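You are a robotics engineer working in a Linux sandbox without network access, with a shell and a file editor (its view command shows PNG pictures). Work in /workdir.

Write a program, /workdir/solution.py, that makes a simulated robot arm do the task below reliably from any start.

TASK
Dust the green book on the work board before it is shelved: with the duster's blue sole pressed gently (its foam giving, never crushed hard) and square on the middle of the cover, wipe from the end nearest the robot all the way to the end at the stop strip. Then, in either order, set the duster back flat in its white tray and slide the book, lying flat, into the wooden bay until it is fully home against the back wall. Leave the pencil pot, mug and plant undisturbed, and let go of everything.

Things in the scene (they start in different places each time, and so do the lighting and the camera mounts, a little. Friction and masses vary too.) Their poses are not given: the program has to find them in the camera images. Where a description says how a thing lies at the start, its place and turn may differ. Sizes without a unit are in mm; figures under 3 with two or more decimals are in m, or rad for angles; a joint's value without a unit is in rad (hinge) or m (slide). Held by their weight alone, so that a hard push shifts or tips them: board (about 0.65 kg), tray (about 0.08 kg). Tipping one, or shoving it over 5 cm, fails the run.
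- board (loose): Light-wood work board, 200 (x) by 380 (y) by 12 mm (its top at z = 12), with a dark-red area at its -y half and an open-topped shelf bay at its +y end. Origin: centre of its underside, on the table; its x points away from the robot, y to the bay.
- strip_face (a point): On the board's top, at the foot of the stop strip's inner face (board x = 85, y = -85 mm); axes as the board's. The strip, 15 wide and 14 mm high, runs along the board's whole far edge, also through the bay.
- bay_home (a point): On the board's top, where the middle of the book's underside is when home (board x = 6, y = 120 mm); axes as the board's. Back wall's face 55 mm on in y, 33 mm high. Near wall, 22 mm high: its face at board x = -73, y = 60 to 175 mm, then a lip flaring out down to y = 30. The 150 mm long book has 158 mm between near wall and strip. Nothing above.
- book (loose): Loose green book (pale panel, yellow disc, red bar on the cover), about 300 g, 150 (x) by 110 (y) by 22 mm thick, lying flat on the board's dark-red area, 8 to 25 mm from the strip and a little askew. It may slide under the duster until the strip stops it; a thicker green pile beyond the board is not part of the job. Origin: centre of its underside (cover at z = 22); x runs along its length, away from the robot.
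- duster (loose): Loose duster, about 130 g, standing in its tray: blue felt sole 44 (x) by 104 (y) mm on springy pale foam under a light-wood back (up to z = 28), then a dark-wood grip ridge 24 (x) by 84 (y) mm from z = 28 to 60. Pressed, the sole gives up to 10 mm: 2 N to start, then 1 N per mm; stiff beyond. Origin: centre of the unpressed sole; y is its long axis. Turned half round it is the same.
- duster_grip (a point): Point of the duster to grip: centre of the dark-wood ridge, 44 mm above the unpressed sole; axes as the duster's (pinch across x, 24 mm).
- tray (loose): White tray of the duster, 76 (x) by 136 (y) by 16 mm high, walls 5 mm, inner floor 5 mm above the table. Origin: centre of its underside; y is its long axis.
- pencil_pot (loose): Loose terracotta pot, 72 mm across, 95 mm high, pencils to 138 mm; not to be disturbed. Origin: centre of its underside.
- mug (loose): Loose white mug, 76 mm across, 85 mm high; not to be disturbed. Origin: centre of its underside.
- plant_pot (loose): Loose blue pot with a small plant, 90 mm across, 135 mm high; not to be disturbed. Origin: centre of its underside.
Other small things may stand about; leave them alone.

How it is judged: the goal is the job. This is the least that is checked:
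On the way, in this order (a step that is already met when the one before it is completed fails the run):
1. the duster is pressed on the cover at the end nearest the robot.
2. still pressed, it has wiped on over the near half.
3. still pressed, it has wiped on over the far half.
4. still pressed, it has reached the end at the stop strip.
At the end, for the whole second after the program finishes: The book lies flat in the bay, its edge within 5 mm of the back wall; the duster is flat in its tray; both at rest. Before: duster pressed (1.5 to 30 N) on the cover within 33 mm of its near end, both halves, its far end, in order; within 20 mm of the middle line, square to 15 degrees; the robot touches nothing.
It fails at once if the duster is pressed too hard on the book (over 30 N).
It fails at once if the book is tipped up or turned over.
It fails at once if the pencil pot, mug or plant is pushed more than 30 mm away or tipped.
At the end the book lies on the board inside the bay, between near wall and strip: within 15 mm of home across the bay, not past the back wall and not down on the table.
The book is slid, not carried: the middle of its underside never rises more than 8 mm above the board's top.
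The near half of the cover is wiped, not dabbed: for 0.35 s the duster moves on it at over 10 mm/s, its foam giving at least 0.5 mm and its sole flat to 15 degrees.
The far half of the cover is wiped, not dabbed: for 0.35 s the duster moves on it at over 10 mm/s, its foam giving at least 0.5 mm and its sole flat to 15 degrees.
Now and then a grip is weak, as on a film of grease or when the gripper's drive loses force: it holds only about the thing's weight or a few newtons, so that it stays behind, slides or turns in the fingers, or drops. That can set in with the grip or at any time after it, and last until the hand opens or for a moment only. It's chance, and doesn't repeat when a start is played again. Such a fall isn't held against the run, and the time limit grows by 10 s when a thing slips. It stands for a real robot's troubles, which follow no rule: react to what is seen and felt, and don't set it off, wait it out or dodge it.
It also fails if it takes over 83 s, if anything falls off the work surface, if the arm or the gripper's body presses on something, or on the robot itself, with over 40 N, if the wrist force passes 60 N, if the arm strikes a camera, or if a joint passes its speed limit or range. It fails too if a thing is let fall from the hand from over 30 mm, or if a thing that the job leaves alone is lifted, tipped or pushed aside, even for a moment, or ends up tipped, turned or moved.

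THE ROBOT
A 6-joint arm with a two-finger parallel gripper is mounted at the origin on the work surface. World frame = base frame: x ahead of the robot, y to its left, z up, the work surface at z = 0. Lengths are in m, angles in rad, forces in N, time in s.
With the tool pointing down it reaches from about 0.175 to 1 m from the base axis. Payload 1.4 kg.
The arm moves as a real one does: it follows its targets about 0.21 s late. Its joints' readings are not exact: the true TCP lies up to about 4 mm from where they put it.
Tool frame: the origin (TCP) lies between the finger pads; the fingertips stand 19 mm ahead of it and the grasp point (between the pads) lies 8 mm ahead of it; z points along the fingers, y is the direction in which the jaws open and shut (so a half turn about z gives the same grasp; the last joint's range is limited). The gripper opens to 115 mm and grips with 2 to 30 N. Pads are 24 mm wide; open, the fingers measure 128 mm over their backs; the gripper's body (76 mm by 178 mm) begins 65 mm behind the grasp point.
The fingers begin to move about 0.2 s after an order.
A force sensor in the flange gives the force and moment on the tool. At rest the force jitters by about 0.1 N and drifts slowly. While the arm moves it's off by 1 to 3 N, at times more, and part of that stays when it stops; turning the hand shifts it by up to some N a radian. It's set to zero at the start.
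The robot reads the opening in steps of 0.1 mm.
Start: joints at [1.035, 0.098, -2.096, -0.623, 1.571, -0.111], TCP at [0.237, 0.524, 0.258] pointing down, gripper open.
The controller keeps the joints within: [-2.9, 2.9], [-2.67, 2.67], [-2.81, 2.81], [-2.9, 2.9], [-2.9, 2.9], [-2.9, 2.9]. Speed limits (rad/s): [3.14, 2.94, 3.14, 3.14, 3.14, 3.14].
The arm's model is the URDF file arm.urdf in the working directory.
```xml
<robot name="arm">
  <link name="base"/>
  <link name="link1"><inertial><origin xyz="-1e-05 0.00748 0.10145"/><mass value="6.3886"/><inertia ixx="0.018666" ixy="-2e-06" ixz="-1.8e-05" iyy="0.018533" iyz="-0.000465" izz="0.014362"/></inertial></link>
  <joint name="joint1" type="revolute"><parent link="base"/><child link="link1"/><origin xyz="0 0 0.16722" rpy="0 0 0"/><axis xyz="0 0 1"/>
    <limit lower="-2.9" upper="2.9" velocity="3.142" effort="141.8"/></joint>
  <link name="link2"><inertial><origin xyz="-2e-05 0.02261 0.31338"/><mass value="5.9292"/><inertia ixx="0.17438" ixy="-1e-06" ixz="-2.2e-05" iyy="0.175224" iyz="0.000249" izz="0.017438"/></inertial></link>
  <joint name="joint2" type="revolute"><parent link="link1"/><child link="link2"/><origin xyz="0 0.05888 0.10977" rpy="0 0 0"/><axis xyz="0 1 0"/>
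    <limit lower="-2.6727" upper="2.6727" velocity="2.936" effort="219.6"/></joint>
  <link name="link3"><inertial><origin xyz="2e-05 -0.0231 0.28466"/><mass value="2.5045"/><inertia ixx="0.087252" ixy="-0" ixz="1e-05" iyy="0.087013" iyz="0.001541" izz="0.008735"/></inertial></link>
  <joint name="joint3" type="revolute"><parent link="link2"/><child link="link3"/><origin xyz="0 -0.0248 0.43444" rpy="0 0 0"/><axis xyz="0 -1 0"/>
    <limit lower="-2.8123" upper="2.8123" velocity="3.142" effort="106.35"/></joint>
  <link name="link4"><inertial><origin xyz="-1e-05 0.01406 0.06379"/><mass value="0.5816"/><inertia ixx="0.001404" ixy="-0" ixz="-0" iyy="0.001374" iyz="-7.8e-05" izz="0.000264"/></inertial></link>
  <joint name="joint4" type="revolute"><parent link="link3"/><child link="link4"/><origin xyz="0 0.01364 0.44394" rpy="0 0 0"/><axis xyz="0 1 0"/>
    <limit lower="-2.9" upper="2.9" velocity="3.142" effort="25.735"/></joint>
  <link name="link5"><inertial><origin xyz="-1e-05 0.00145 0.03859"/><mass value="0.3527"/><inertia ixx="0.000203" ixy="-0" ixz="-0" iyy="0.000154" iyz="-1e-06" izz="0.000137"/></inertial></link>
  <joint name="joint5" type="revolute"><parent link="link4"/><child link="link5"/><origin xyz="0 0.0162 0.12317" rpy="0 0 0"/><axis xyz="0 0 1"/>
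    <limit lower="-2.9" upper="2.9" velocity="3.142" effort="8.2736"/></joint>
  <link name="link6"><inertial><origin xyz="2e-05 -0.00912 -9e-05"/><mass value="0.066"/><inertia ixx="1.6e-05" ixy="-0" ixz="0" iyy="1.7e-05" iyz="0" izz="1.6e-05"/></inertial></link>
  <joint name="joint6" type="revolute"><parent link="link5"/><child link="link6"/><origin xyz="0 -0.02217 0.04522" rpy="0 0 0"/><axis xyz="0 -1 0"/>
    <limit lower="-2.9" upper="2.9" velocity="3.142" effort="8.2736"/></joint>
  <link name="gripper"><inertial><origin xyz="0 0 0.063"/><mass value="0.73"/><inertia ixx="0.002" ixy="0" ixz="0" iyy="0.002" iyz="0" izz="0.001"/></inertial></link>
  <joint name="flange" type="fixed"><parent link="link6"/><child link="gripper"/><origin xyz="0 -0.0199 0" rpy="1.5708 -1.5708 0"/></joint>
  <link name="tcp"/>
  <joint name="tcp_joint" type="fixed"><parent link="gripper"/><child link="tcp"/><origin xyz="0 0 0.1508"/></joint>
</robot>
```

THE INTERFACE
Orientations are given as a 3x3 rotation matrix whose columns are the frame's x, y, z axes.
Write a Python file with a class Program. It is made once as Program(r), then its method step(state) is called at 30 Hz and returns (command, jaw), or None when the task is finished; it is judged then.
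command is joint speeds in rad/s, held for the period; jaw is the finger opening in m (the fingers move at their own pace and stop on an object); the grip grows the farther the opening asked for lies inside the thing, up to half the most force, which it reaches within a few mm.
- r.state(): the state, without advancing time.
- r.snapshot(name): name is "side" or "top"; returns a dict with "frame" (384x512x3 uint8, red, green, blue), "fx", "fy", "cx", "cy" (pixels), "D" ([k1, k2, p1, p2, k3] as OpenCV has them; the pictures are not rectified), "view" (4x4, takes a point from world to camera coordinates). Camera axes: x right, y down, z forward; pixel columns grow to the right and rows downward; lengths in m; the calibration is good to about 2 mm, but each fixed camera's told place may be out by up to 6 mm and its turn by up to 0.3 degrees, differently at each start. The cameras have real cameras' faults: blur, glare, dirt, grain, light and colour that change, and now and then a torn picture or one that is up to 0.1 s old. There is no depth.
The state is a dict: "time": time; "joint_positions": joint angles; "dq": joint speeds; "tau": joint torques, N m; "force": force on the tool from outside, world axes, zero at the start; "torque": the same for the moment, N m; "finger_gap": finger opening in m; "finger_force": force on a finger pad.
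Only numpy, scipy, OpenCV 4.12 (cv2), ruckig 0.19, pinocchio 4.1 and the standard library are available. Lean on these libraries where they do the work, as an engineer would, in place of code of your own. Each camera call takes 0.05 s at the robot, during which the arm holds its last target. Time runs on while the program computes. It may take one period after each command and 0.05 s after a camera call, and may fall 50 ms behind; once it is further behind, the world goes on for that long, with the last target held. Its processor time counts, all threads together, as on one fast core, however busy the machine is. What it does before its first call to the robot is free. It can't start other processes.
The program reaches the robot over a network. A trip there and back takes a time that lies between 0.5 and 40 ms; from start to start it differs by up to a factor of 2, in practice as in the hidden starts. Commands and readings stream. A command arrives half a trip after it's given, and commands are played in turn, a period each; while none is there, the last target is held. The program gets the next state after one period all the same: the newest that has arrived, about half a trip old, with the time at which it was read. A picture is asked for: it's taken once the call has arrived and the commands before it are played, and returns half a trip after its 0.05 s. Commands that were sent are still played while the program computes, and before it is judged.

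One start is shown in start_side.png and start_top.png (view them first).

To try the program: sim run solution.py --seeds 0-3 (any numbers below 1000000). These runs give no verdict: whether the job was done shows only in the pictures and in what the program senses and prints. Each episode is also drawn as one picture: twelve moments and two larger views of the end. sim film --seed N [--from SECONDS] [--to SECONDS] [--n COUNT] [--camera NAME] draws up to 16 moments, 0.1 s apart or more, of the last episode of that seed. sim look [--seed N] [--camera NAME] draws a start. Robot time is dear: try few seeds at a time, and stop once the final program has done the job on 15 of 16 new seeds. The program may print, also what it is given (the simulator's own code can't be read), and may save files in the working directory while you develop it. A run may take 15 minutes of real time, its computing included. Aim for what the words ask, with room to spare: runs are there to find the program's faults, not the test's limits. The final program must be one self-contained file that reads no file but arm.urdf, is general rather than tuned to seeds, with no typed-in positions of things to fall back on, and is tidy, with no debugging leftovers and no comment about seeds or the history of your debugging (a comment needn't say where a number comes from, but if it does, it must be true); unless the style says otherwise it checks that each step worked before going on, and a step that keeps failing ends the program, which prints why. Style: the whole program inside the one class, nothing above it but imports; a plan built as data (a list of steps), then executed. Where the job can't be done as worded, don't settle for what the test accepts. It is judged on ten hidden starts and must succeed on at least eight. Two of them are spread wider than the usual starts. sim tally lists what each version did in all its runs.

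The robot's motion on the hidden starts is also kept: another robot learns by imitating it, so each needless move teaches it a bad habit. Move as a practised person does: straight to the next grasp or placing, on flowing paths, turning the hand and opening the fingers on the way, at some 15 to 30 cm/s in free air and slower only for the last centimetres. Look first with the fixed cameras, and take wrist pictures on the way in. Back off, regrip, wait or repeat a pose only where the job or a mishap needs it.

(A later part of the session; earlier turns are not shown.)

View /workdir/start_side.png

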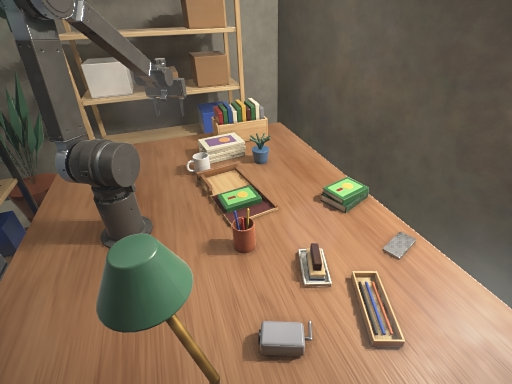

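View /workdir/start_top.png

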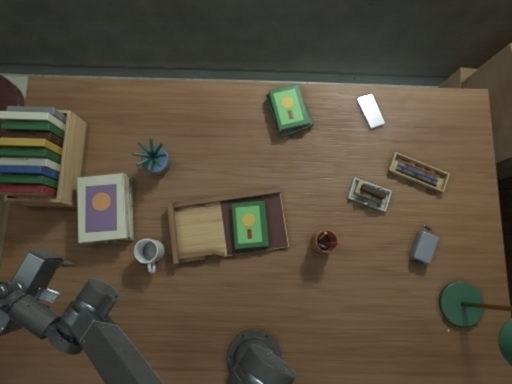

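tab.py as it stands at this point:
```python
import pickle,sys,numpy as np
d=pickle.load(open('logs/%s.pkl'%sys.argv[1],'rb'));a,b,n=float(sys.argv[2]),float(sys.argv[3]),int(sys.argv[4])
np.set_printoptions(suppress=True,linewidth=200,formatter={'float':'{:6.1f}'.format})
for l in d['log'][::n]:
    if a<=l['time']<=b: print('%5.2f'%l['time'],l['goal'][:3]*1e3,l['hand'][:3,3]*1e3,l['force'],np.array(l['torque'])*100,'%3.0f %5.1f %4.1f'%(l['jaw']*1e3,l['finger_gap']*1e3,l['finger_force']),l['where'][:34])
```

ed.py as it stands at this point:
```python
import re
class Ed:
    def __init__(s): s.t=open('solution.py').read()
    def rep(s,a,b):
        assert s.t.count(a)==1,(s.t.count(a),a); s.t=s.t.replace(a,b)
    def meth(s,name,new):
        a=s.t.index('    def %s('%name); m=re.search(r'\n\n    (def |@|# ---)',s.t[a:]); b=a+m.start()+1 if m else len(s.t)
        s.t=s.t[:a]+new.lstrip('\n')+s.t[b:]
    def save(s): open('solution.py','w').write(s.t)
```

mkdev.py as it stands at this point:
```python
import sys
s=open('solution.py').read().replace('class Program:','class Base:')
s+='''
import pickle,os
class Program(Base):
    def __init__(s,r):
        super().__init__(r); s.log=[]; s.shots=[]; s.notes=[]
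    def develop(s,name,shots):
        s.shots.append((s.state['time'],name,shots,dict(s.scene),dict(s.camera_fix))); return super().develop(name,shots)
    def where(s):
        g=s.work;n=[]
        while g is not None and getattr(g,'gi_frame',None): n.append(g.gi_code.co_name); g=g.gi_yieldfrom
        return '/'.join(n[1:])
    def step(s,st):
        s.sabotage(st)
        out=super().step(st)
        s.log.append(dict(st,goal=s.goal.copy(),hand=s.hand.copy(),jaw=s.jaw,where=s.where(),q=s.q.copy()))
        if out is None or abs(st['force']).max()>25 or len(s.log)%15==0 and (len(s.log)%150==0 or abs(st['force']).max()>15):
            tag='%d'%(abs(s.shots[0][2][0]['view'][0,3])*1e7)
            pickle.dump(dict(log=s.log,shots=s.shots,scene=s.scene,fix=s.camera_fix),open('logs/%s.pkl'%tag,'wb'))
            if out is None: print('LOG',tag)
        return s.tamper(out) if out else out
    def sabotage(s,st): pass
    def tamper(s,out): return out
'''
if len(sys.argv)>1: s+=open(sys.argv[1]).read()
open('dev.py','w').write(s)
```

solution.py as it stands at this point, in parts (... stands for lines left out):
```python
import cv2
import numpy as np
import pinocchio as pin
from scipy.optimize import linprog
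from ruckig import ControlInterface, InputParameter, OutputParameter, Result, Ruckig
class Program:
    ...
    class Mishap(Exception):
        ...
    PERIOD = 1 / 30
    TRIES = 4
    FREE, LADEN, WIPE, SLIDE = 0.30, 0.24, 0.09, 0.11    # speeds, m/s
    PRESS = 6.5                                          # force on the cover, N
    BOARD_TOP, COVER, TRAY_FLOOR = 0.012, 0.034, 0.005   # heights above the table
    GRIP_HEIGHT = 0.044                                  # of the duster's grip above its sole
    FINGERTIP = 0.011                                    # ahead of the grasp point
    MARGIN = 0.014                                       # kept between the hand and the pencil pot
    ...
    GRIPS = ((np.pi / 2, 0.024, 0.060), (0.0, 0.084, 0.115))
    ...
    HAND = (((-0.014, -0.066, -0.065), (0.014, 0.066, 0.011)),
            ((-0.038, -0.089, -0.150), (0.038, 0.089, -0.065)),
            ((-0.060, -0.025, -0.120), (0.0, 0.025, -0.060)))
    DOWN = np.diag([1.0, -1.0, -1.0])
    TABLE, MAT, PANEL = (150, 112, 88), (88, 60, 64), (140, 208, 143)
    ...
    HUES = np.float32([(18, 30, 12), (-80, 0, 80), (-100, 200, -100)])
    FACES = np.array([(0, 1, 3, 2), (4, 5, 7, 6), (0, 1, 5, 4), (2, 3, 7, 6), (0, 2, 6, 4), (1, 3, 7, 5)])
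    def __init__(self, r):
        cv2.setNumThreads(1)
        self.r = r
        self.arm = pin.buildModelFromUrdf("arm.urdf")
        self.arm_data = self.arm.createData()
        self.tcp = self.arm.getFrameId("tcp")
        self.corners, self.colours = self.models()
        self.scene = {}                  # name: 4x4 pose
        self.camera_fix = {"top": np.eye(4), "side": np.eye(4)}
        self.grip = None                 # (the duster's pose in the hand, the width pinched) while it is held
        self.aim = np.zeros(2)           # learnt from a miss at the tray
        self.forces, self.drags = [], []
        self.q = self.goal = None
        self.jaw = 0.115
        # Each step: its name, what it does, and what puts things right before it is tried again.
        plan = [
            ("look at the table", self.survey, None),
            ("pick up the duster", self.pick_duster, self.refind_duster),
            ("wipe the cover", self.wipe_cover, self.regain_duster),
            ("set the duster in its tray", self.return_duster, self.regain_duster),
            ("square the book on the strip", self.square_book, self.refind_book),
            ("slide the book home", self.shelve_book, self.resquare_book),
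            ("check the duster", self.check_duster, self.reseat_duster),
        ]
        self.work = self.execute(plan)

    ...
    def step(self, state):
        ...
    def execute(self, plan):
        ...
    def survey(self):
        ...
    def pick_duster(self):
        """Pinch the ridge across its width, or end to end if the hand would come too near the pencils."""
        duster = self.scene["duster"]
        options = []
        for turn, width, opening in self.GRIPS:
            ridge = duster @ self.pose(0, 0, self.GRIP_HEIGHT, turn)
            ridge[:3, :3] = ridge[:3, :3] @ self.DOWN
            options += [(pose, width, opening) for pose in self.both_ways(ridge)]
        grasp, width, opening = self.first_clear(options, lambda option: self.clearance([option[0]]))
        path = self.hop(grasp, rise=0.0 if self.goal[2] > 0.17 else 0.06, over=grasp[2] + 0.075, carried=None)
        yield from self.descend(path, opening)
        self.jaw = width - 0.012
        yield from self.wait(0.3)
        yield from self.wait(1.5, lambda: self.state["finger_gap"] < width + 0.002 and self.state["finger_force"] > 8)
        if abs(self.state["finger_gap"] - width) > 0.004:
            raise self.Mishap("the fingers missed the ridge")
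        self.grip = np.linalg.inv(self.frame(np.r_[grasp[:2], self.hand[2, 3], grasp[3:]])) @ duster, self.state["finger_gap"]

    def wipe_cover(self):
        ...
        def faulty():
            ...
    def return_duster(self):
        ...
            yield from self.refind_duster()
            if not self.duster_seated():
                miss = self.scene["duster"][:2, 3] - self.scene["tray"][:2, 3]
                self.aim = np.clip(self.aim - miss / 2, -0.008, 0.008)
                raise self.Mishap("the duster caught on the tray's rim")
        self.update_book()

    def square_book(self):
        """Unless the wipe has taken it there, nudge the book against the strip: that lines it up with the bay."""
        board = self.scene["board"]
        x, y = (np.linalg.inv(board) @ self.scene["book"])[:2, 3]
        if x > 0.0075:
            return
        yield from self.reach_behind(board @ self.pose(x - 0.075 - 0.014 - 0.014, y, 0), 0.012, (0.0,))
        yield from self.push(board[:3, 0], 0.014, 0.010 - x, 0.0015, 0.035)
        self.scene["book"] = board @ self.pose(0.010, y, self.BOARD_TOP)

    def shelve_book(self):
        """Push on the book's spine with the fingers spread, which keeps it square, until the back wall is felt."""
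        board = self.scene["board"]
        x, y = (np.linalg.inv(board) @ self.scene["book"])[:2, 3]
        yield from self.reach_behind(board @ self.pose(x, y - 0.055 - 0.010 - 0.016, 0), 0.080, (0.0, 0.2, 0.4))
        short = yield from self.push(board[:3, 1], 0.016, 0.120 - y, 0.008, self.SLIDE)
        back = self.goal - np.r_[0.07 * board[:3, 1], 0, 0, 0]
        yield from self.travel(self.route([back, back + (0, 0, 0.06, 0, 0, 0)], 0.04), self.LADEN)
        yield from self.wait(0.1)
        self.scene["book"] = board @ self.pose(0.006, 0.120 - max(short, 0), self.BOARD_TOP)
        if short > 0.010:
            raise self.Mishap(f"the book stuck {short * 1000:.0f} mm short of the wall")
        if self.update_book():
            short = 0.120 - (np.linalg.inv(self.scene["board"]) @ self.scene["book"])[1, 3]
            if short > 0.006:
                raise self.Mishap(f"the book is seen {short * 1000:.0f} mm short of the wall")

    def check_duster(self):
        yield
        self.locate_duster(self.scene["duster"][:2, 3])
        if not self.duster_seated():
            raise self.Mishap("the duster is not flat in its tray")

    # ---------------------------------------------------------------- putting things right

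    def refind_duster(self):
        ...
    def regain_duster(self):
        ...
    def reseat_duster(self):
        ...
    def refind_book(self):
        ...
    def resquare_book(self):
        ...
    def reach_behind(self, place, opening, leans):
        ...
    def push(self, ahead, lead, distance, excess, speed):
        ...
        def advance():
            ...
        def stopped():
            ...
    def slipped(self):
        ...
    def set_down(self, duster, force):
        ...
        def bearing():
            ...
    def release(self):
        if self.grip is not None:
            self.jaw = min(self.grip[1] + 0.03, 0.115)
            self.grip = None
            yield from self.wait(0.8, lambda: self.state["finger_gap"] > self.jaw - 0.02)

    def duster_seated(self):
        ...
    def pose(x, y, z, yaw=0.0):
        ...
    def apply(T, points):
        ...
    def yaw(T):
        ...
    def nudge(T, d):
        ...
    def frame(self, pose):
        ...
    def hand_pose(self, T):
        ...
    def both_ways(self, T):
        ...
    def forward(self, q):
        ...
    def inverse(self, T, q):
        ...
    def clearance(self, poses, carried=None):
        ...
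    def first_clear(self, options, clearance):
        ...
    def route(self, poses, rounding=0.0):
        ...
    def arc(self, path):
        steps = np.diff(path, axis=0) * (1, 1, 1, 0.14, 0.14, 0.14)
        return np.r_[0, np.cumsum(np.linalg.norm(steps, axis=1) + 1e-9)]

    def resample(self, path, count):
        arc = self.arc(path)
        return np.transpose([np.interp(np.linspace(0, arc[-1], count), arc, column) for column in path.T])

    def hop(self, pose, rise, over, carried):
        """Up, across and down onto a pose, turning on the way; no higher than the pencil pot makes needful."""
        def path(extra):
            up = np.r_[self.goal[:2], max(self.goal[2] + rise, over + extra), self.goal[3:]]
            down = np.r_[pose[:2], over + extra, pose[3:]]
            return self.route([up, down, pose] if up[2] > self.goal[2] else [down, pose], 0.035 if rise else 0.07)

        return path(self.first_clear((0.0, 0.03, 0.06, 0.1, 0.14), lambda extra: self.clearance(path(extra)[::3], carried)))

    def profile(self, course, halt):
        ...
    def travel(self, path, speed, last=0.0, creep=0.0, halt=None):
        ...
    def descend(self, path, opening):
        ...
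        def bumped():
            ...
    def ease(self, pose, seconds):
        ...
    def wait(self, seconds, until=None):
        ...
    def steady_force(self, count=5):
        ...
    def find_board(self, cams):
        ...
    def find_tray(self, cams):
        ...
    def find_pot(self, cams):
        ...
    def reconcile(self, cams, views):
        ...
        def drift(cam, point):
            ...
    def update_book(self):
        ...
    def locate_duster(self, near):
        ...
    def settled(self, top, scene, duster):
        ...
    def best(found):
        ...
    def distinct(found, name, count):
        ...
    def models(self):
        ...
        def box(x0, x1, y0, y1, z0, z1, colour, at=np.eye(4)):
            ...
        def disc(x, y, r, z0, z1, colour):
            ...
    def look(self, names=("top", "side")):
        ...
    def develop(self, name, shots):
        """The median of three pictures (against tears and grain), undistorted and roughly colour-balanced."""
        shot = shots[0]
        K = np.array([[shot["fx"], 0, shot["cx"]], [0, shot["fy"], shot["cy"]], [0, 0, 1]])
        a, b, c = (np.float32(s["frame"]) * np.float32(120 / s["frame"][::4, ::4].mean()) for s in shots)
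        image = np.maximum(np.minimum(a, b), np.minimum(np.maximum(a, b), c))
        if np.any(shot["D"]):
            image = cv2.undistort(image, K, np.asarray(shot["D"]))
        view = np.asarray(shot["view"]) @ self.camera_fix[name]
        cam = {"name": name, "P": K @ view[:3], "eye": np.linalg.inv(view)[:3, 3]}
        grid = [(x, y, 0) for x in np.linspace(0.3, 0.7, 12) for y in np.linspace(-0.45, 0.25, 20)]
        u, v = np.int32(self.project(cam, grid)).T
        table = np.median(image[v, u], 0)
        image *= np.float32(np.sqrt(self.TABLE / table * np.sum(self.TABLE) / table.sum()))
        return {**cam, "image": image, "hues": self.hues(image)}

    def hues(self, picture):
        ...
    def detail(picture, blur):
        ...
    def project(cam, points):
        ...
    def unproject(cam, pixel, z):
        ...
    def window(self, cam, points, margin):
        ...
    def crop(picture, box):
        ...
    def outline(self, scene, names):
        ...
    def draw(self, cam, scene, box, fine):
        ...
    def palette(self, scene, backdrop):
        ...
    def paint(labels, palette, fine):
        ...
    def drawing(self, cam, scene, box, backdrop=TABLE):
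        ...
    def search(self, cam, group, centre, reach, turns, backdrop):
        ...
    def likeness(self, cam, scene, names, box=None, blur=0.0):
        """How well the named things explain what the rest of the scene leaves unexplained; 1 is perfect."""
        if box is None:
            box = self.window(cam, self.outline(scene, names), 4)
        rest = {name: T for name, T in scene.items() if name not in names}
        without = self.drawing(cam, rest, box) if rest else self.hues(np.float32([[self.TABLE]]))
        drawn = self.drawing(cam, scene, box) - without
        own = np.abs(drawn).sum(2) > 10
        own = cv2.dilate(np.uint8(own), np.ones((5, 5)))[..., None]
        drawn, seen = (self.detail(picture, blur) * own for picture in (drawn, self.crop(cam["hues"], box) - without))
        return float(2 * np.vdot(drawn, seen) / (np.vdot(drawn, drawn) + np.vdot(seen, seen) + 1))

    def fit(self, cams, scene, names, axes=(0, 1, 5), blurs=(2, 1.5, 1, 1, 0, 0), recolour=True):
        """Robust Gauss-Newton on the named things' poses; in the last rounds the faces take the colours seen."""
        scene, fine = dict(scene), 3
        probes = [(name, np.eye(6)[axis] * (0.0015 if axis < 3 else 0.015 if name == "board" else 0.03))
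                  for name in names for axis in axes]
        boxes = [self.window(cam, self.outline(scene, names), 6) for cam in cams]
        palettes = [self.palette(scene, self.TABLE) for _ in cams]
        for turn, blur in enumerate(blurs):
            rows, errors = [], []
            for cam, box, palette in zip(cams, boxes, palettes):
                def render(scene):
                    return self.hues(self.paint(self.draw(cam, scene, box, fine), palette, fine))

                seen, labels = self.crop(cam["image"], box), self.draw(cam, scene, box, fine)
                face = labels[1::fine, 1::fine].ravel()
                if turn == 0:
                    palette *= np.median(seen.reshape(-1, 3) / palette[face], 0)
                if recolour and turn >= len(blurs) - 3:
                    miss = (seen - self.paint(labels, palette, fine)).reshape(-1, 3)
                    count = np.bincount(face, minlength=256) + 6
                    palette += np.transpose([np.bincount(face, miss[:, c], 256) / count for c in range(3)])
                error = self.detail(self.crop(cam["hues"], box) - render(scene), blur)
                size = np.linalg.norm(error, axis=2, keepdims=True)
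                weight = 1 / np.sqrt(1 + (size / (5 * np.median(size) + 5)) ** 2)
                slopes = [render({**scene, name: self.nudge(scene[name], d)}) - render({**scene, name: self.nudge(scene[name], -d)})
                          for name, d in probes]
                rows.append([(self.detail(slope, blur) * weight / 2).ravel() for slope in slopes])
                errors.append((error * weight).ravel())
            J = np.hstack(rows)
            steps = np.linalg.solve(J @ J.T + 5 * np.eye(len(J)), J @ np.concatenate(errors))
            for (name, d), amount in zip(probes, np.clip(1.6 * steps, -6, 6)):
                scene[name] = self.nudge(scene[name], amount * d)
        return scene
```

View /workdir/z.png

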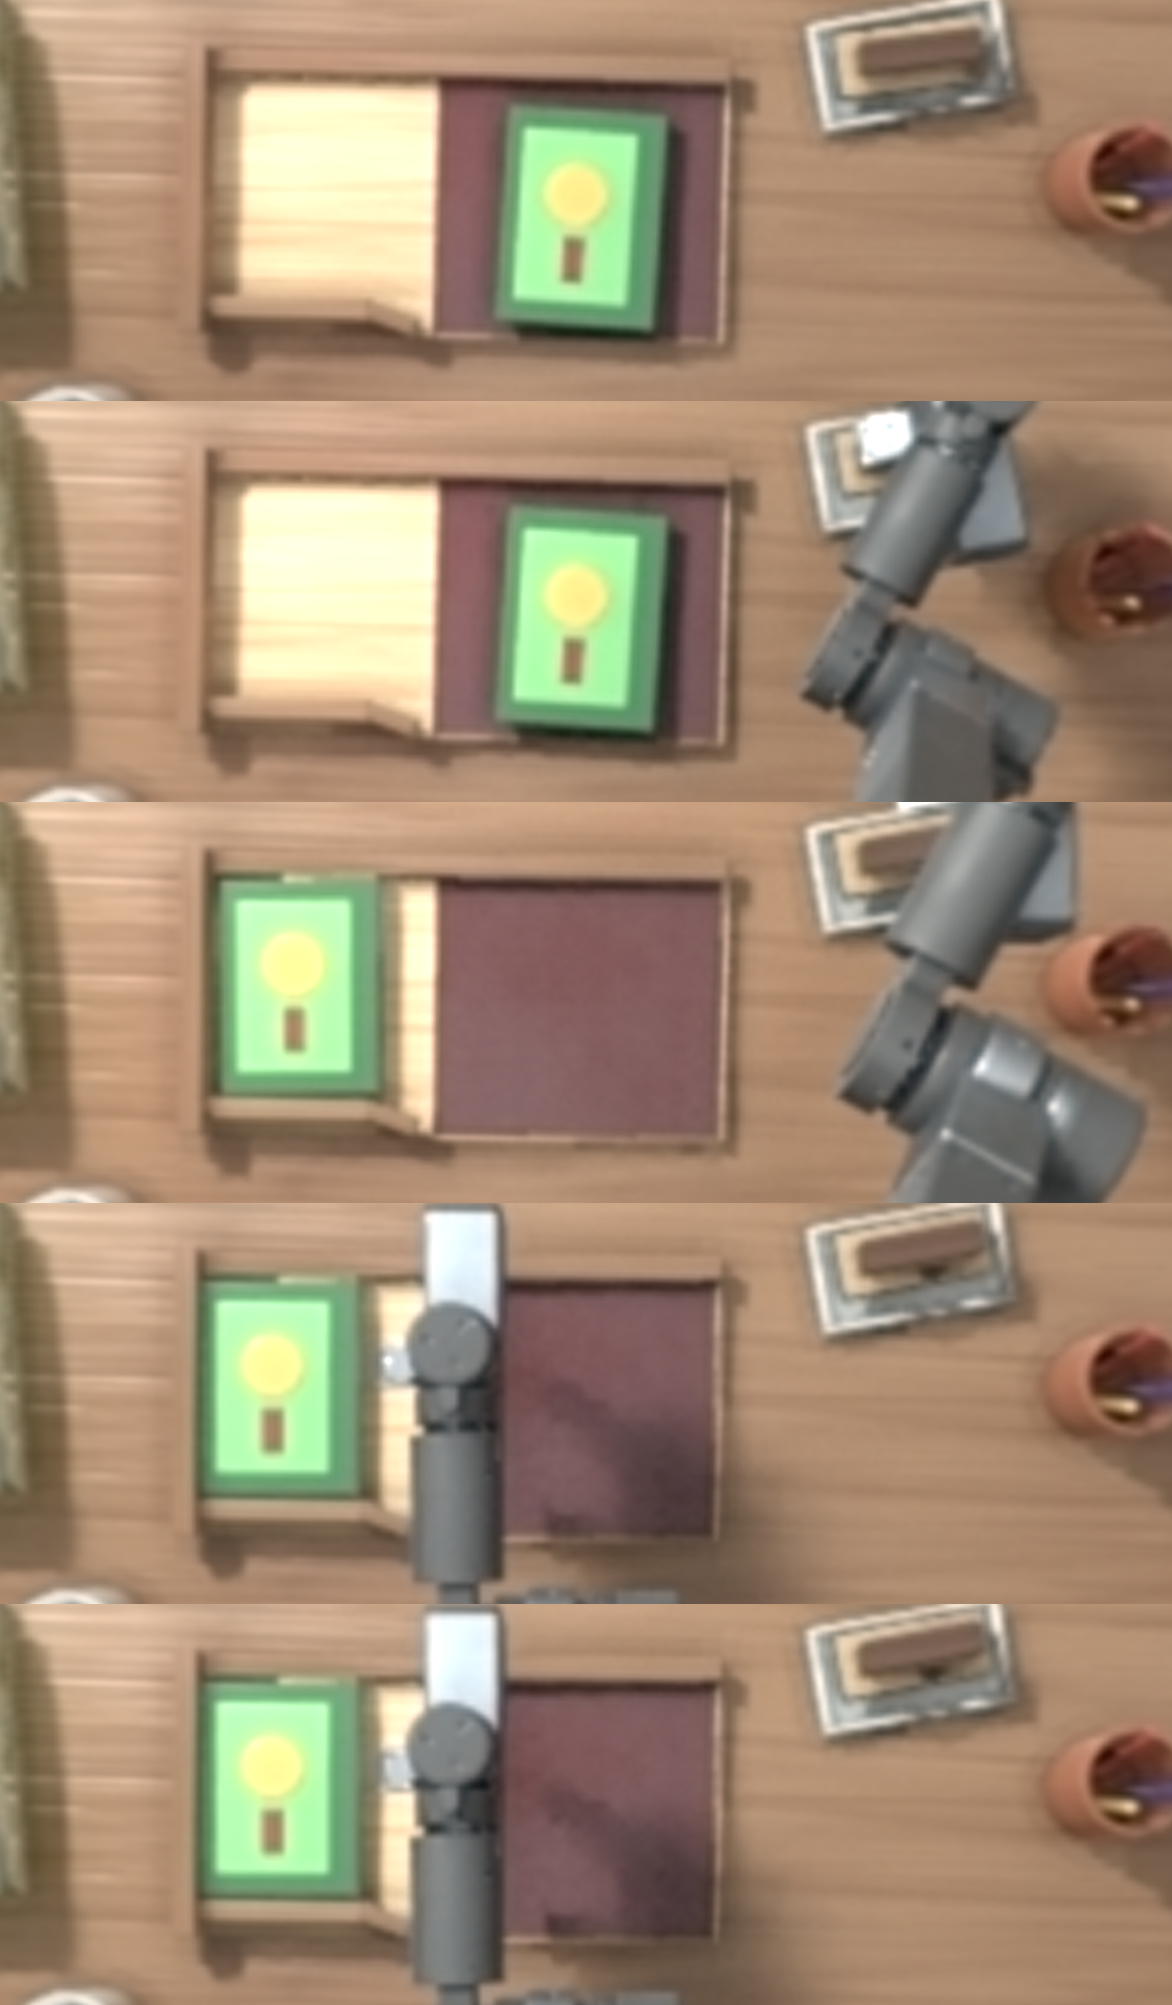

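```bash
cd /workdir; python3 tab.py 78552 26.4 28 1 | cut -c1-125; python3 - <<'E'
import pickle
from solution import *
d=pickle.load(open('logs/78552.pkl','rb'));P=Program(None);P.camera_fix=d['fix']
f=lambda T:np.r_[T[:2,3]*1000,np.degrees(P.yaw(T))].round(1)
for t,n,sh,sc,_ in d['shots'][2:]:
    if n=='top':
        P.scene=dict(sc);P.look=lambda *a:[P.develop(n,sh)];P.update_book();s=P.scene
        print(t,f(s['board']),f(s['book']),f(np.linalg.inv(s['board'])@s['book']))
E
```

```text
26.40 [ 446.2  141.6   31.1] [ 446.8  135.3   32.8] [  -2.1   -4.0    0.1] [  -7.7    3.4   -1.4]  80  80.0  0.0 shelve_book/
26.43 [ 446.2  142.9   31.2] [ 446.9  135.7   32.8] [  -2.1   -4.1   -0.0] [  -7.9    3.8   -1.2]  80  80.0  0.0 shelve_book/
26.47 [ 446.1  144.2   31.2] [ 446.9  136.3   32.7] [  -2.0   -3.6   -0.0] [  -7.5    2.8   -1.0]  80  80.0  0.0 shelve_book/
26.50 [ 446.1  145.6   31.2] [ 446.9  137.1   32.7] [  -2.4   -3.6   -0.4] [  -7.7    3.6   -1.7]  80  80.0  0.0 shelve_book/
26.53 [ 446.0  146.9   31.2] [ 446.9  138.0   32.6] [  -2.0   -4.0   -0.6] [  -7.2    2.6   -1.3]  80  80.0  0.0 shelve_book/
26.57 [ 446.0  148.2   31.3] [ 447.0  139.1   32.6] [  -2.4   -4.3   -0.1] [  -7.2    3.9   -0.6]  80  80.0  0.0 shelve_book/
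26.60 [ 446.0  149.6   31.3] [ 447.0  140.2   32.6] [  -1.8   -4.5    0.2] [  -7.8    2.9   -0.9]  80  80.0  0.0 shelve_book/
26.63 [ 445.9  150.9   31.3] [ 447.1  141.5   32.5] [  -2.0   -4.0   -0.7] [  -6.5    2.7   -1.3]  80  80.0  0.0 shelve_book/
26.67 [ 445.9  152.2   31.3] [ 447.0  142.7   32.5] [  -1.7   -4.5   -0.4] [  -6.4    2.4   -1.3]  80  80.0  0.0 shelve_book/
26.70 [ 445.8  153.6   31.4] [ 446.9  144.0   32.3] [  -2.4   -4.1   -0.3] [  -7.3    4.2   -0.9]  80  80.0  0.0 shelve_book/
26.73 [ 445.8  154.9   31.4] [ 446.8  145.3   32.2] [  -2.4   -4.9   -0.6] [  -7.3    3.2   -2.1]  80  80.0  0.0 shelve_book/
26.77 [ 445.8  156.2   31.4] [ 446.7  146.6   32.1] [  -1.9   -4.5   -0.7] [  -7.5    3.0   -1.5]  80  80.0  0.0 shelve_book/
26.80 [ 445.5  157.6   31.5] [ 446.6  147.6   32.0] [  -2.5   -7.0    1.7] [ -49.4   27.4   10.1]  80  80.0  1.2 shelve_book/
26.83 [ 445.5  158.8   31.5] [ 446.5  148.9   32.0] [  -1.8   -5.8    0.8] [ -42.2    5.0   -0.9]  80  80.0  1.0 shelve_book/
26.87 [ 445.4  159.8   31.5] [ 446.5  150.1   32.0] [  -1.9   -6.5    0.7] [ -43.3    6.9   -0.6]  80  80.0  1.0 shelve_book/
26.90 [ 445.4  160.3   31.5] [ 446.5  151.4   32.0] [  -2.1   -6.6    0.4] [ -44.8    4.7   -0.2]  80  80.0  1.0 shelve_book/
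26.93 [ 445.4  160.3   31.5] [ 446.4  152.8   32.0] [  -1.6   -6.3    0.2] [ -42.3    3.9   -0.6]  80  80.0  1.0 shelve_book/
26.97 [ 445.4  160.2   31.5] [ 446.3  154.1   32.0] [  -1.9   -5.8    0.2] [ -40.1    1.4   -0.9]  80  80.0  1.0 shelve_book/
27.00 [ 445.4  160.2   31.5] [ 446.3  155.4   32.0] [  -1.5   -6.4    0.2] [ -40.3    0.9   -1.3]  80  80.0  1.0 shelve_book/
27.03 [ 445.4  160.6   31.5] [ 446.2  156.5   32.0] [  -1.6   -6.1    0.2] [ -39.4    0.7   -1.8]  80  80.0  0.9 shelve_book/
27.07 [ 445.4  161.2   31.5] [ 446.1  157.4   32.0] [  -1.9   -8.9    1.0] [ -80.2    1.7   -5.0]  80  80.0  2.1 shelve_book/
27.10 [ 445.4  161.8   31.5] [ 446.1  158.1   32.0] [  -1.9   -6.6    0.4] [ -51.5   -0.1   -1.4]  80  80.0  1.3 shelve_book/
27.13 [ 445.4  162.4   31.5] [ 446.0  158.6   32.0] [  -2.3   -7.9    1.0] [ -64.5    1.4   -1.2]  80  80.0  1.6 shelve_book/
27.17 [ 445.3  163.0   31.6] [ 446.0  159.0   32.0] [  -1.9   -8.0    1.0] [ -64.8    0.3   -0.1]  80  80.0  1.6 shelve_book/
27.20 [ 445.3  163.4   31.6] [ 445.9  159.5   32.0] [  -2.4   -8.0    0.7] [ -65.0   -0.6   -0.1]  80  80.0  1.7 shelve_book/
27.23 [ 445.3  163.4   31.6] [ 445.9  159.9   32.0] [  -2.0   -8.0    1.3] [ -66.3   -0.4   -0.9]  80  80.0  1.7 shelve_book/
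27.27 [ 445.4  161.2   31.6] [ 445.8  160.4   32.0] [  -2.4   -7.9    1.4] [ -66.3   -0.9   -1.3]  80  80.0  1.7 shelve_book/
27.30 [ 445.5  158.9   31.6] [ 445.8  160.9   32.0] [  -2.7   -7.7    0.7] [ -65.0   -1.8   -2.6]  80  80.0  1.7 shelve_book/
27.33 [ 445.5  156.6   31.6] [ 445.8  161.4   32.0] [  -2.3   -7.7    0.7] [ -62.6   -2.3   -1.7]  80  80.0  1.6 shelve_book/
27.37 [ 445.6  154.4   31.6] [ 445.8  161.8   32.0] [  -2.0   -7.4    1.1] [ -56.0   -2.6   -3.3]  80  80.0  1.5 shelve_book/
27.40 [ 445.6  154.3   31.6] [ 445.8  161.9   32.0] [  -2.2   -6.9    0.7] [ -52.7   -1.0   -3.0]  80  80.0  1.3 shelve_book/
27.43 [ 445.6  154.0   31.6] [ 445.8  161.9   32.0] [  -2.9   -5.7    0.1] [ -31.2    3.3   -6.9]  80  80.0  0.7 shelve_book/
27.47 [ 445.6  153.0   31.6] [ 445.8  161.6   32.0] [  -2.1   -3.7   -1.1] [  -2.6    3.3   -0.2]  80  80.0  0.0 shelve_book/
27.50 [ 445.7  151.2   31.6] [ 445.8  160.7   31.9] [  -2.2   -3.7   -1.3] [  -5.9    2.6   -1.7]  80  80.0  0.0 shelve_book/
27.53 [ 445.8  148.4   31.6] [ 445.7  159.6   31.7] [  -2.5   -3.8   -1.1] [  -5.2    2.6   -1.3]  80  80.0  0.0 shelve_book/
27.57 [ 445.9  144.6   31.6] [ 445.6  158.5   31.5] [  -2.0   -3.7   -1.8] [  -5.0    2.8   -2.3]  80  80.0  0.0 shelve_book/
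27.60 [ 446.0  139.8   31.6] [ 445.4  157.3   31.3] [  -1.6   -3.9   -1.3] [  -5.7    2.5   -0.5]  80  80.0  0.0 shelve_book/
27.63 [ 446.2  134.0   31.6] [ 445.3  156.0   31.2] [  -1.6   -3.8   -1.2] [  -4.8    2.3   -1.4]  80  80.0  0.0 shelve_book/
27.67 [ 446.4  127.2   31.6] [ 445.3  154.4   31.1] [  -2.2   -4.0   -0.4] [  -4.9    3.8   -0.5]  80  80.0  0.0 shelve_book/
27.70 [ 446.6  119.7   31.8] [ 445.4  152.4   31.1] [  -1.9   -4.4   -0.5] [  -4.0    2.9   -0.8]  80  80.0  0.0 shelve_book/
27.73 [ 446.8  111.9   32.8] [ 445.6  149.9   31.2] [  -1.8   -3.2   -0.4] [  -2.2    3.4   -1.3]  80  80.0  0.0 shelve_book/
27.77 [ 447.1  104.3   35.1] [ 445.8  146.7   31.3] [  -2.9   -4.0   -0.5] [  -1.9    3.6   -1.6]  80  80.0  0.0 shelve_book/
27.80 [ 447.3   97.4   39.1] [ 446.1  142.7   31.4] [  -2.2   -3.1   -0.3] [  -1.7    3.3   -1.4]  80  80.0  0.0 shelve_book/
27.83 [ 447.4   91.8   44.7] [ 446.3  138.0   31.6] [  -1.7   -3.0   -0.5] [  -3.1    1.9   -0.8]  80  80.0  0.0 shelve_book/
27.87 [ 447.5   87.9   51.7] [ 446.5  132.5   31.8] [  -1.9   -3.2   -0.8] [  -3.7    1.1   -1.0]  80  80.0  0.0 shelve_book/
27.90 [ 447.6   85.6   59.1] [ 446.5  126.5   32.2] [  -1.7   -1.7   -2.1] [  -3.8    3.5   -0.5]  80  80.0  0.0 shelve_book/
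27.93 [ 447.6   84.6   66.3] [ 446.6  120.2   33.1] [  -0.1   -2.9   -2.0] [  -6.6    1.8   -1.3]  80  80.0  0.0 shelve_book/
27.97 [ 447.6   84.4   72.9] [ 446.4  113.9   34.5] [  -0.7   -4.2   -1.5] [  -7.6    3.0   -1.1]  80  80.0  0.0 shelve_book/
28.00 [ 447.6   84.4   78.4] [ 446.0  107.9   36.8] [  -1.6   -4.0   -2.5] [  -8.7    2.9   -1.2]  80  80.0  0.0 shelve_book/
13.0083 [437.6 104.4   2. ] [426.5  16.8  -2.1] [-14.1 -87.1  -4.1]
23.85 [440.5 104.2   1.7] [444.  216.    2.1] [  6.7 111.7   0.4]
28.3667 [442.8 111.3   1.1] [442.9 228.9   0.9] [  2.4 117.6  -0.2]
28.6083 [ 4.463e+02  1.137e+02 -2.000e-01] [443.  228.8   1.1] [ -3.7 115.1   1.3]
```

```bash
cd /workdir; python3 - <<'E'
from ed import Ed
e=Ed()
e.meth('square_book','''
    def square_book(self):
        """Unless the wipe has taken it there, nudge the book against the strip: that lines it up with the bay."""
        board = self.scene["board"]
        book = np.linalg.inv(board) @ self.scene["book"]
        if book[0, 3] - 0.055 * abs(book[1, 0]) > 0.006:
            return
        x, y, _ = self.apply(book, (-0.075, 0, 0))
        place = board @ self.pose(x - 0.012 - self.LEAD, y, 0)
        # With both fingers side by side; if the pot leaves no room for that, with their backs.
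        yield from self.reach_behind(place, [(0, 0, self.SPREAD), (np.pi / 2, 0, 0.01)])
        yield from self.push(board[:3, 0], -0.065 - x, 0.002, 0.04)
        self.scene["book"] = board @ self.pose(0.010, y, self.BOARD_TOP)
''')
e.meth('shelve_book','''
    def shelve_book(self):
        """Push on the book's spine with the fingers spread, which keeps it square, until the back wall is felt."""
        board = self.scene["board"]
        x, y, _ = self.apply(np.linalg.inv(board) @ self.scene["book"], (0, -0.055, 0))
        place = board @ self.pose(x, y - 0.012 - self.LEAD, 0)
        yield from self.reach_behind(place, [(np.pi / 2, lean, self.SPREAD) for lean in (0, 0.2, 0.4)])
        felt, short = yield from self.push(board[:3, 1], 0.065 - y, 0.007, self.SLIDE)
        back = np.r_[-board[:3, 1], 0, 0, 0]
        yield from self.travel(self.route([self.goal + 0.02 * back, self.goal + 0.07 * back + (0, 0, 0.06, 0, 0, 0)], 0.02), self.LADEN)
        yield from self.wait(0.2)
        if short > 0.010:
            raise self.Mishap(f"the book stuck {short * 1000:.0f} mm short of the wall")
        if self.update_book():
            short = 0.120 - (np.linalg.inv(self.scene["board"]) @ self.scene["book"])[1, 3]
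            if short > (0.008 if felt else 0.004):
                raise self.Mishap(f"the book is seen {short * 1000:.0f} mm short of the wall")
        elif not felt:
            raise self.Mishap("the book was neither felt nor seen to be home")
''')
e.meth('reach_behind','''
    def reach_behind(self, place, ways):
        """Bring the fingertips down to a place on the board in the first (turn, lean, opening) that clears the pot."""
        options = []
        for turn, lean, opening in ways:
            T = self.pose(0, 0, self.BOARD_TOP + 0.0065 + self.FINGERTIP) @ place
            T[:3, :3] = T[:3, :3] @ pin.utils.rotate("x", -lean) @ pin.utils.rotate("z", turn) @ self.DOWN
            options += [(pose, opening) for pose in self.both_ways(T)]
        start, opening = self.first_clear(options, lambda option: self.clearance([option[0]]))
        by_book = self.goal[2] < self.COVER + self.FINGERTIP
        yield from self.descend(self.hop(start, rise=0.03 if by_book else 0.05, over=0.07 if by_book else 0.1), opening)
''')
e.meth('push','''
    def push(self, ahead, distance, excess, speed):
        """Meet the book just ahead and slide it a distance, or at most `excess` more, to its stop.

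        Ends a little way back from the book. Returns whether a stop was felt, and how far short of the distance.
        """
        start, across = self.goal.copy(), np.cross((0, 0, 1), ahead)
        free_drag, free_lift = np.median(self.drags[-4:], 0), self.steady_force()[2]
        course = [self.LEAD + 0.022, 0.05, 0.0, 0.0]
        met, loads, aside, rise = None, [], 0.0, 0.0

        def advance():
            return (self.hand[:3, 3] - start[:3]) @ ahead

        def stopped():
            if len(loads) < 10:
                return False
            short, level = distance - (advance() - met), np.median(loads[:-4])
            if short < 0.003:
                return np.mean(loads[-3:]) > 1.15 * level + 0.3
            return short > 0.03 and len(loads) > 16 and np.median(loads[-7:]) > 1.25 * level + 0.3

        for along in self.profile(course, stopped):
            drag = self.drags[-1] - free_drag
            if met is None and -drag @ ahead > 0.45:
                met = advance()
                course[:] = min(met, self.LEAD + 0.012) + distance + excess, speed, excess + 0.008, 0.018
            if met is not None:
                # The load, less the friction that comes of the fingers bearing down on the book.
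                loads.append(-drag @ ahead - 0.35 * (self.steady_force(2)[2] - free_lift))
                # Give way to a side wall.
                aside += 0.0002 * np.clip(drag @ across - np.clip(drag @ across, -0.4, 0.4), -1.5, 1.5)
            # Rising slowly keeps the fingers' own friction from pinning the book down.
            rise = min(rise + 0.002 * self.PERIOD, 0.008)
            self.goal = start + np.r_[along * ahead + aside * across + (0, 0, rise), 0, 0, 0]
            yield
        felt = self.halted
        if not felt:
            yield from self.wait(0.25, lambda: advance() > along - 0.0015)
        reached = advance()
        yield from self.ease(self.goal + np.r_[(reached - along - 0.006) * ahead, 0, 0, 0], 0.13)
        if met is None:
            raise self.Mishap("the fingers did not meet the book")
        return felt, distance - (reached - met)
''')
e.rep('''    MARGIN =''','''    SPREAD, LEAD = 0.060, 0.015                          # the fingers' opening for a push, and the run-up to it
    MARGIN =''')
e.rep('''path = self.hop(grasp, rise=0.0 if self.goal[2] > 0.17 else 0.06, over=grasp[2] + 0.075, carried=None)
        yield from self.descend(path, opening)''','''yield from self.descend(self.hop(grasp, rise=0.06, over=grasp[2] + 0.075), opening)''')
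e.rep('''def hop(self, pose, rise, over, carried):''','def hop(self, pose, rise, over, carried=None):')
e.rep('''        def path(extra):
''','''        if self.goal[2] > 0.17:
            rise = 0.0

        def path(extra):
''')
e.rep("self.jaw = min(self.grip[1] + 0.03, 0.115)","self.jaw = self.SPREAD if self.grip[1] < 0.04 else 0.115")
e.rep("> self.jaw - 0.02)","> self.jaw - 0.024)")
# arm mask
e.rep('''        return {**cam, "image": image, "hues": self.hues(image)}
''','''        return {**cam, "image": image, "hues": self.hues(image), "clear": self.unhidden(cam, image.shape[:2])}

    def unhidden(self, cam, shape):
        """A mask of the pixels that the arm does not cover."""
        hand = self.forward(self.state["joint_positions"])
        joints = np.array([joint.translation for joint in self.arm_data.oMi][2:])
        cube = np.array([(x, y, z) for x in (0, 1) for y in (0, 1) for z in (0, 1)])
        parts = [np.vstack([ends + 0.09 * (cube - 0.5) for ends in joints[i:i + 2]]) for i in range(len(joints) - 1)]
        parts += [self.apply(hand, low + cube * np.subtract(high, low)) for low, high in self.HAND]
        mask = np.ones(shape, np.float32)
        for part in parts:
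            cv2.fillConvexPoly(mask, cv2.convexHull(np.int32(self.project(cam, part))), 0)
        return mask[..., None]
''')
e.rep('''        drawn, seen = (self.detail(picture, blur) * own for picture''','''        clear = self.crop(cam["clear"], box)
        drawn, seen = (self.detail(picture * clear, blur) * own for picture''')
e.rep('''                face = labels[1::fine, 1::fine].ravel()
''','''                clear, face = self.crop(cam["clear"], box), labels[1::fine, 1::fine].ravel()
''')
e.rep("miss = (seen - self.paint(labels, palette, fine)).reshape","miss = ((seen - self.paint(labels, palette, fine)) * clear).reshape")
e.rep('self.detail(self.crop(cam["hues"], box) - render(scene), blur)','self.detail((self.crop(cam["hues"], box) - render(scene)) * clear, blur)')
e.rep("weight = 1 / np.sqrt(","weight = clear / np.sqrt(")
e.save()
E
cat > summ.py <<'E'
import pickle,sys,re
from solution import *
np.set_printoptions(suppress=True,linewidth=220,precision=1)
txt=open(sys.argv[1]).read();A=[]
for seed,blk in re.findall(r'seed (\d+): (.*?)(?=\nseed \d+: |\Z)',txt,re.S):
    m=re.search(r'LOG (\d+)',blk)
    if not m: print(seed,'NO LOG',blk);continue
    d=pickle.load(open('logs/%s.pkl'%m[1],'rb'));P=Program(None);P.camera_fix=d['fix'];L=d['log']
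    f=lambda T:np.r_[T[:2,3]*1000,np.degrees(P.yaw(T))]
    s0=d['shots'][2][3];s=d['scene']
    print('== seed',seed,m[1],blk.split('\n')[0][:40],re.search(r"wrist_N': [\d.]+",blk)[0],[l.strip() for l in blk.split('\n') if re.search(r'^\s+(\d+\.\d s|Giv|Done)',l)])
    W=[l for l in L if l['where']=='wipe_cover/travel'];i=L.index(W[0]) if False else [k for k,l in enumerate(L) if l is W[0]][0] if W else 0
    if W:
        base=np.median([l['force'][2] for l in L[i-28:i-14]]);F=np.convolve([l['force'][2]-base for l in W],np.ones(5)/5,'valid')
        print('   gap %.0f'%(W[0]['finger_gap']*1e3),'press %.1f..%.1f'%(F.min(),F.max()),'z %.1f'%(W[0]['goal'][2]*1e3),end=' ')
    print('board0',f(s0['board']),'moved',f(np.linalg.inv(s0['board'])@s['board']),'book',f(np.linalg.inv(s['board'])@s['book']),'duster',f(np.linalg.inv(s['tray'])@s['duster']),'tray moved',f(np.linalg.inv(s0['tray'])@s['tray']))
    P.state=L[-1];t,n,sh,_,_=[x for x in d['shots'] if x[1]=='top'][-1];cam=P.develop(n,sh);cam0=P.develop('top',d['shots'][0][2])
    def rect(c,T,a,b,z):
        X,Y=np.meshgrid(np.arange(a,-a,-.001),np.arange(b,-b,-.001),indexing='ij')
        return cv2.remap(c['image'],np.float32(P.project(c,P.apply(T,np.dstack([X,Y,0*X+z])))),None,2)
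    im=np.hstack([rect(cam,s0['board'],.11,.22,.034),rect(cam,s0['tray'],.11,.09,.02),rect(cam0,s0['pot'],.11,.05,.095),rect(cam,s0['pot'],.11,.05,.095)])
    im=np.uint8(np.clip(im[...,::-1]*1.15,0,255)).copy();cv2.putText(im,seed,(3,18),0,.7,(255,255,255),2);A.append(im)
if len(A)%2:A.append(A[0]*0)
cv2.imwrite('z.png',np.vstack([np.hstack(A[i:i+2]) for i in range(0,len(A),2)]))
E
python3 mkdev.py; sim run dev.py --seeds 100-103 > out.txt; cat out.txt; python3 summ.py out.txt
```

View /workdir/z.png

```text
seed 100: ran (25.77 s, 1.6 s of it while the program computed)
  peaks (forces smoothed over 0.04 s; joint_speed as a share of its limit): {'wrist_N': 7.83, 'joint_speed': 0.5}
  printed:
    [1.09, -0.08, 0.44, 0.24, 0.14, 0.26, 0.05, 0.15, 0.31]
    Done at 23.4 s.
    LOG 89693
seed 101: ran (26.57 s, 1.52 s of it while the program computed)
  peaks (forces smoothed over 0.04 s; joint_speed as a share of its limit): {'wrist_N': 6.72, 'joint_speed': 0.56}
  printed:
    [1.42, 1.43, 0.45, 0.3, -0.22, 0.25, 0.14, 0.27, 0.06]
    Done at 24.2 s.
    LOG 44800
seed 102: ran (25.27 s, 1.53 s of it while the program computed)
  peaks (forces smoothed over 0.04 s; joint_speed as a share of its limit): {'wrist_N': 6.8, 'joint_speed': 0.52}
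  printed:
    [1.11, 0.63, -0.18, 0.53, 0.09, 0.16, 0.06, 0.15, 0.16]
    Done at 22.9 s.
    LOG 37818
seed 103: ran (25.23 s, 1.54 s of it while the program computed)
  peaks (forces smoothed over 0.04 s; joint_speed as a share of its limit): {'wrist_N': 7.2, 'joint_speed': 0.54}
  printed:
    [1.37, 0.25, 0.19, 1.37, 0.28, 0.46, 0.01, 0.18, 0.53]
    Done at 22.9 s.
    LOG 348373
seed 100 drawn, picture: /workdir/pics/film_58_100.png
seed 101 drawn, picture: /workdir/pics/film_58_101.png
seed 102 drawn, picture: /workdir/pics/film_58_102.png
seed 103 drawn, picture: /workdir/pics/film_58_103.png
4 run
== seed 100 89693 ran (25.77 s, 1.6 s of it while the prog wrist_N': 7.83 ['Done at 23.4 s.']
   gap 24 press 5.6..7.8 z 73.8 board0 [502.7 117.6 -13.9] moved [ 5.6  6.2 -1.1] book [  1.5 117.9   1. ] duster [-1.2  1.3 -1.6] tray moved [-0.3 -0.6 -0.1]
== seed 101 44800 ran (26.57 s, 1.52 s of it while the pro wrist_N': 6.72 ['Done at 24.2 s.']
   gap 24 press 5.2..7.3 z 73.8 board0 [563.9 -12.1   0.6] moved [ 2.6  3.8 -0. ] book [  5.  119.6   0.3] duster [ 2.9  0.9 -0.2] tray moved [0.3 0.3 0.1]
== seed 102 37818 ran (25.27 s, 1.53 s of it while the pro wrist_N': 6.8 ['Done at 22.9 s.']
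   gap 84 press 6.2..7.8 z 74.2 board0 [488.7  86.6  -6.3] moved [ 6.   4.7 -0.8] book [  3.3 119.9   1.1] duster [ 2.   4.4 -1.3] tray moved [0.1 0.1 0.5]
== seed 103 348373 ran (25.23 s, 1.54 s of it while the pro wrist_N': 7.2 ['Done at 22.9 s.']
   gap 24 press 5.2..7.7 z 74.1 board0 [521.1 170.5   7.8] moved [2.3 5.1 0.3] book [  6.4 118.5  -0.3] duster [2.2 0.6 1.1] tray moved [ 0.3 -1.4 -0.8]
```

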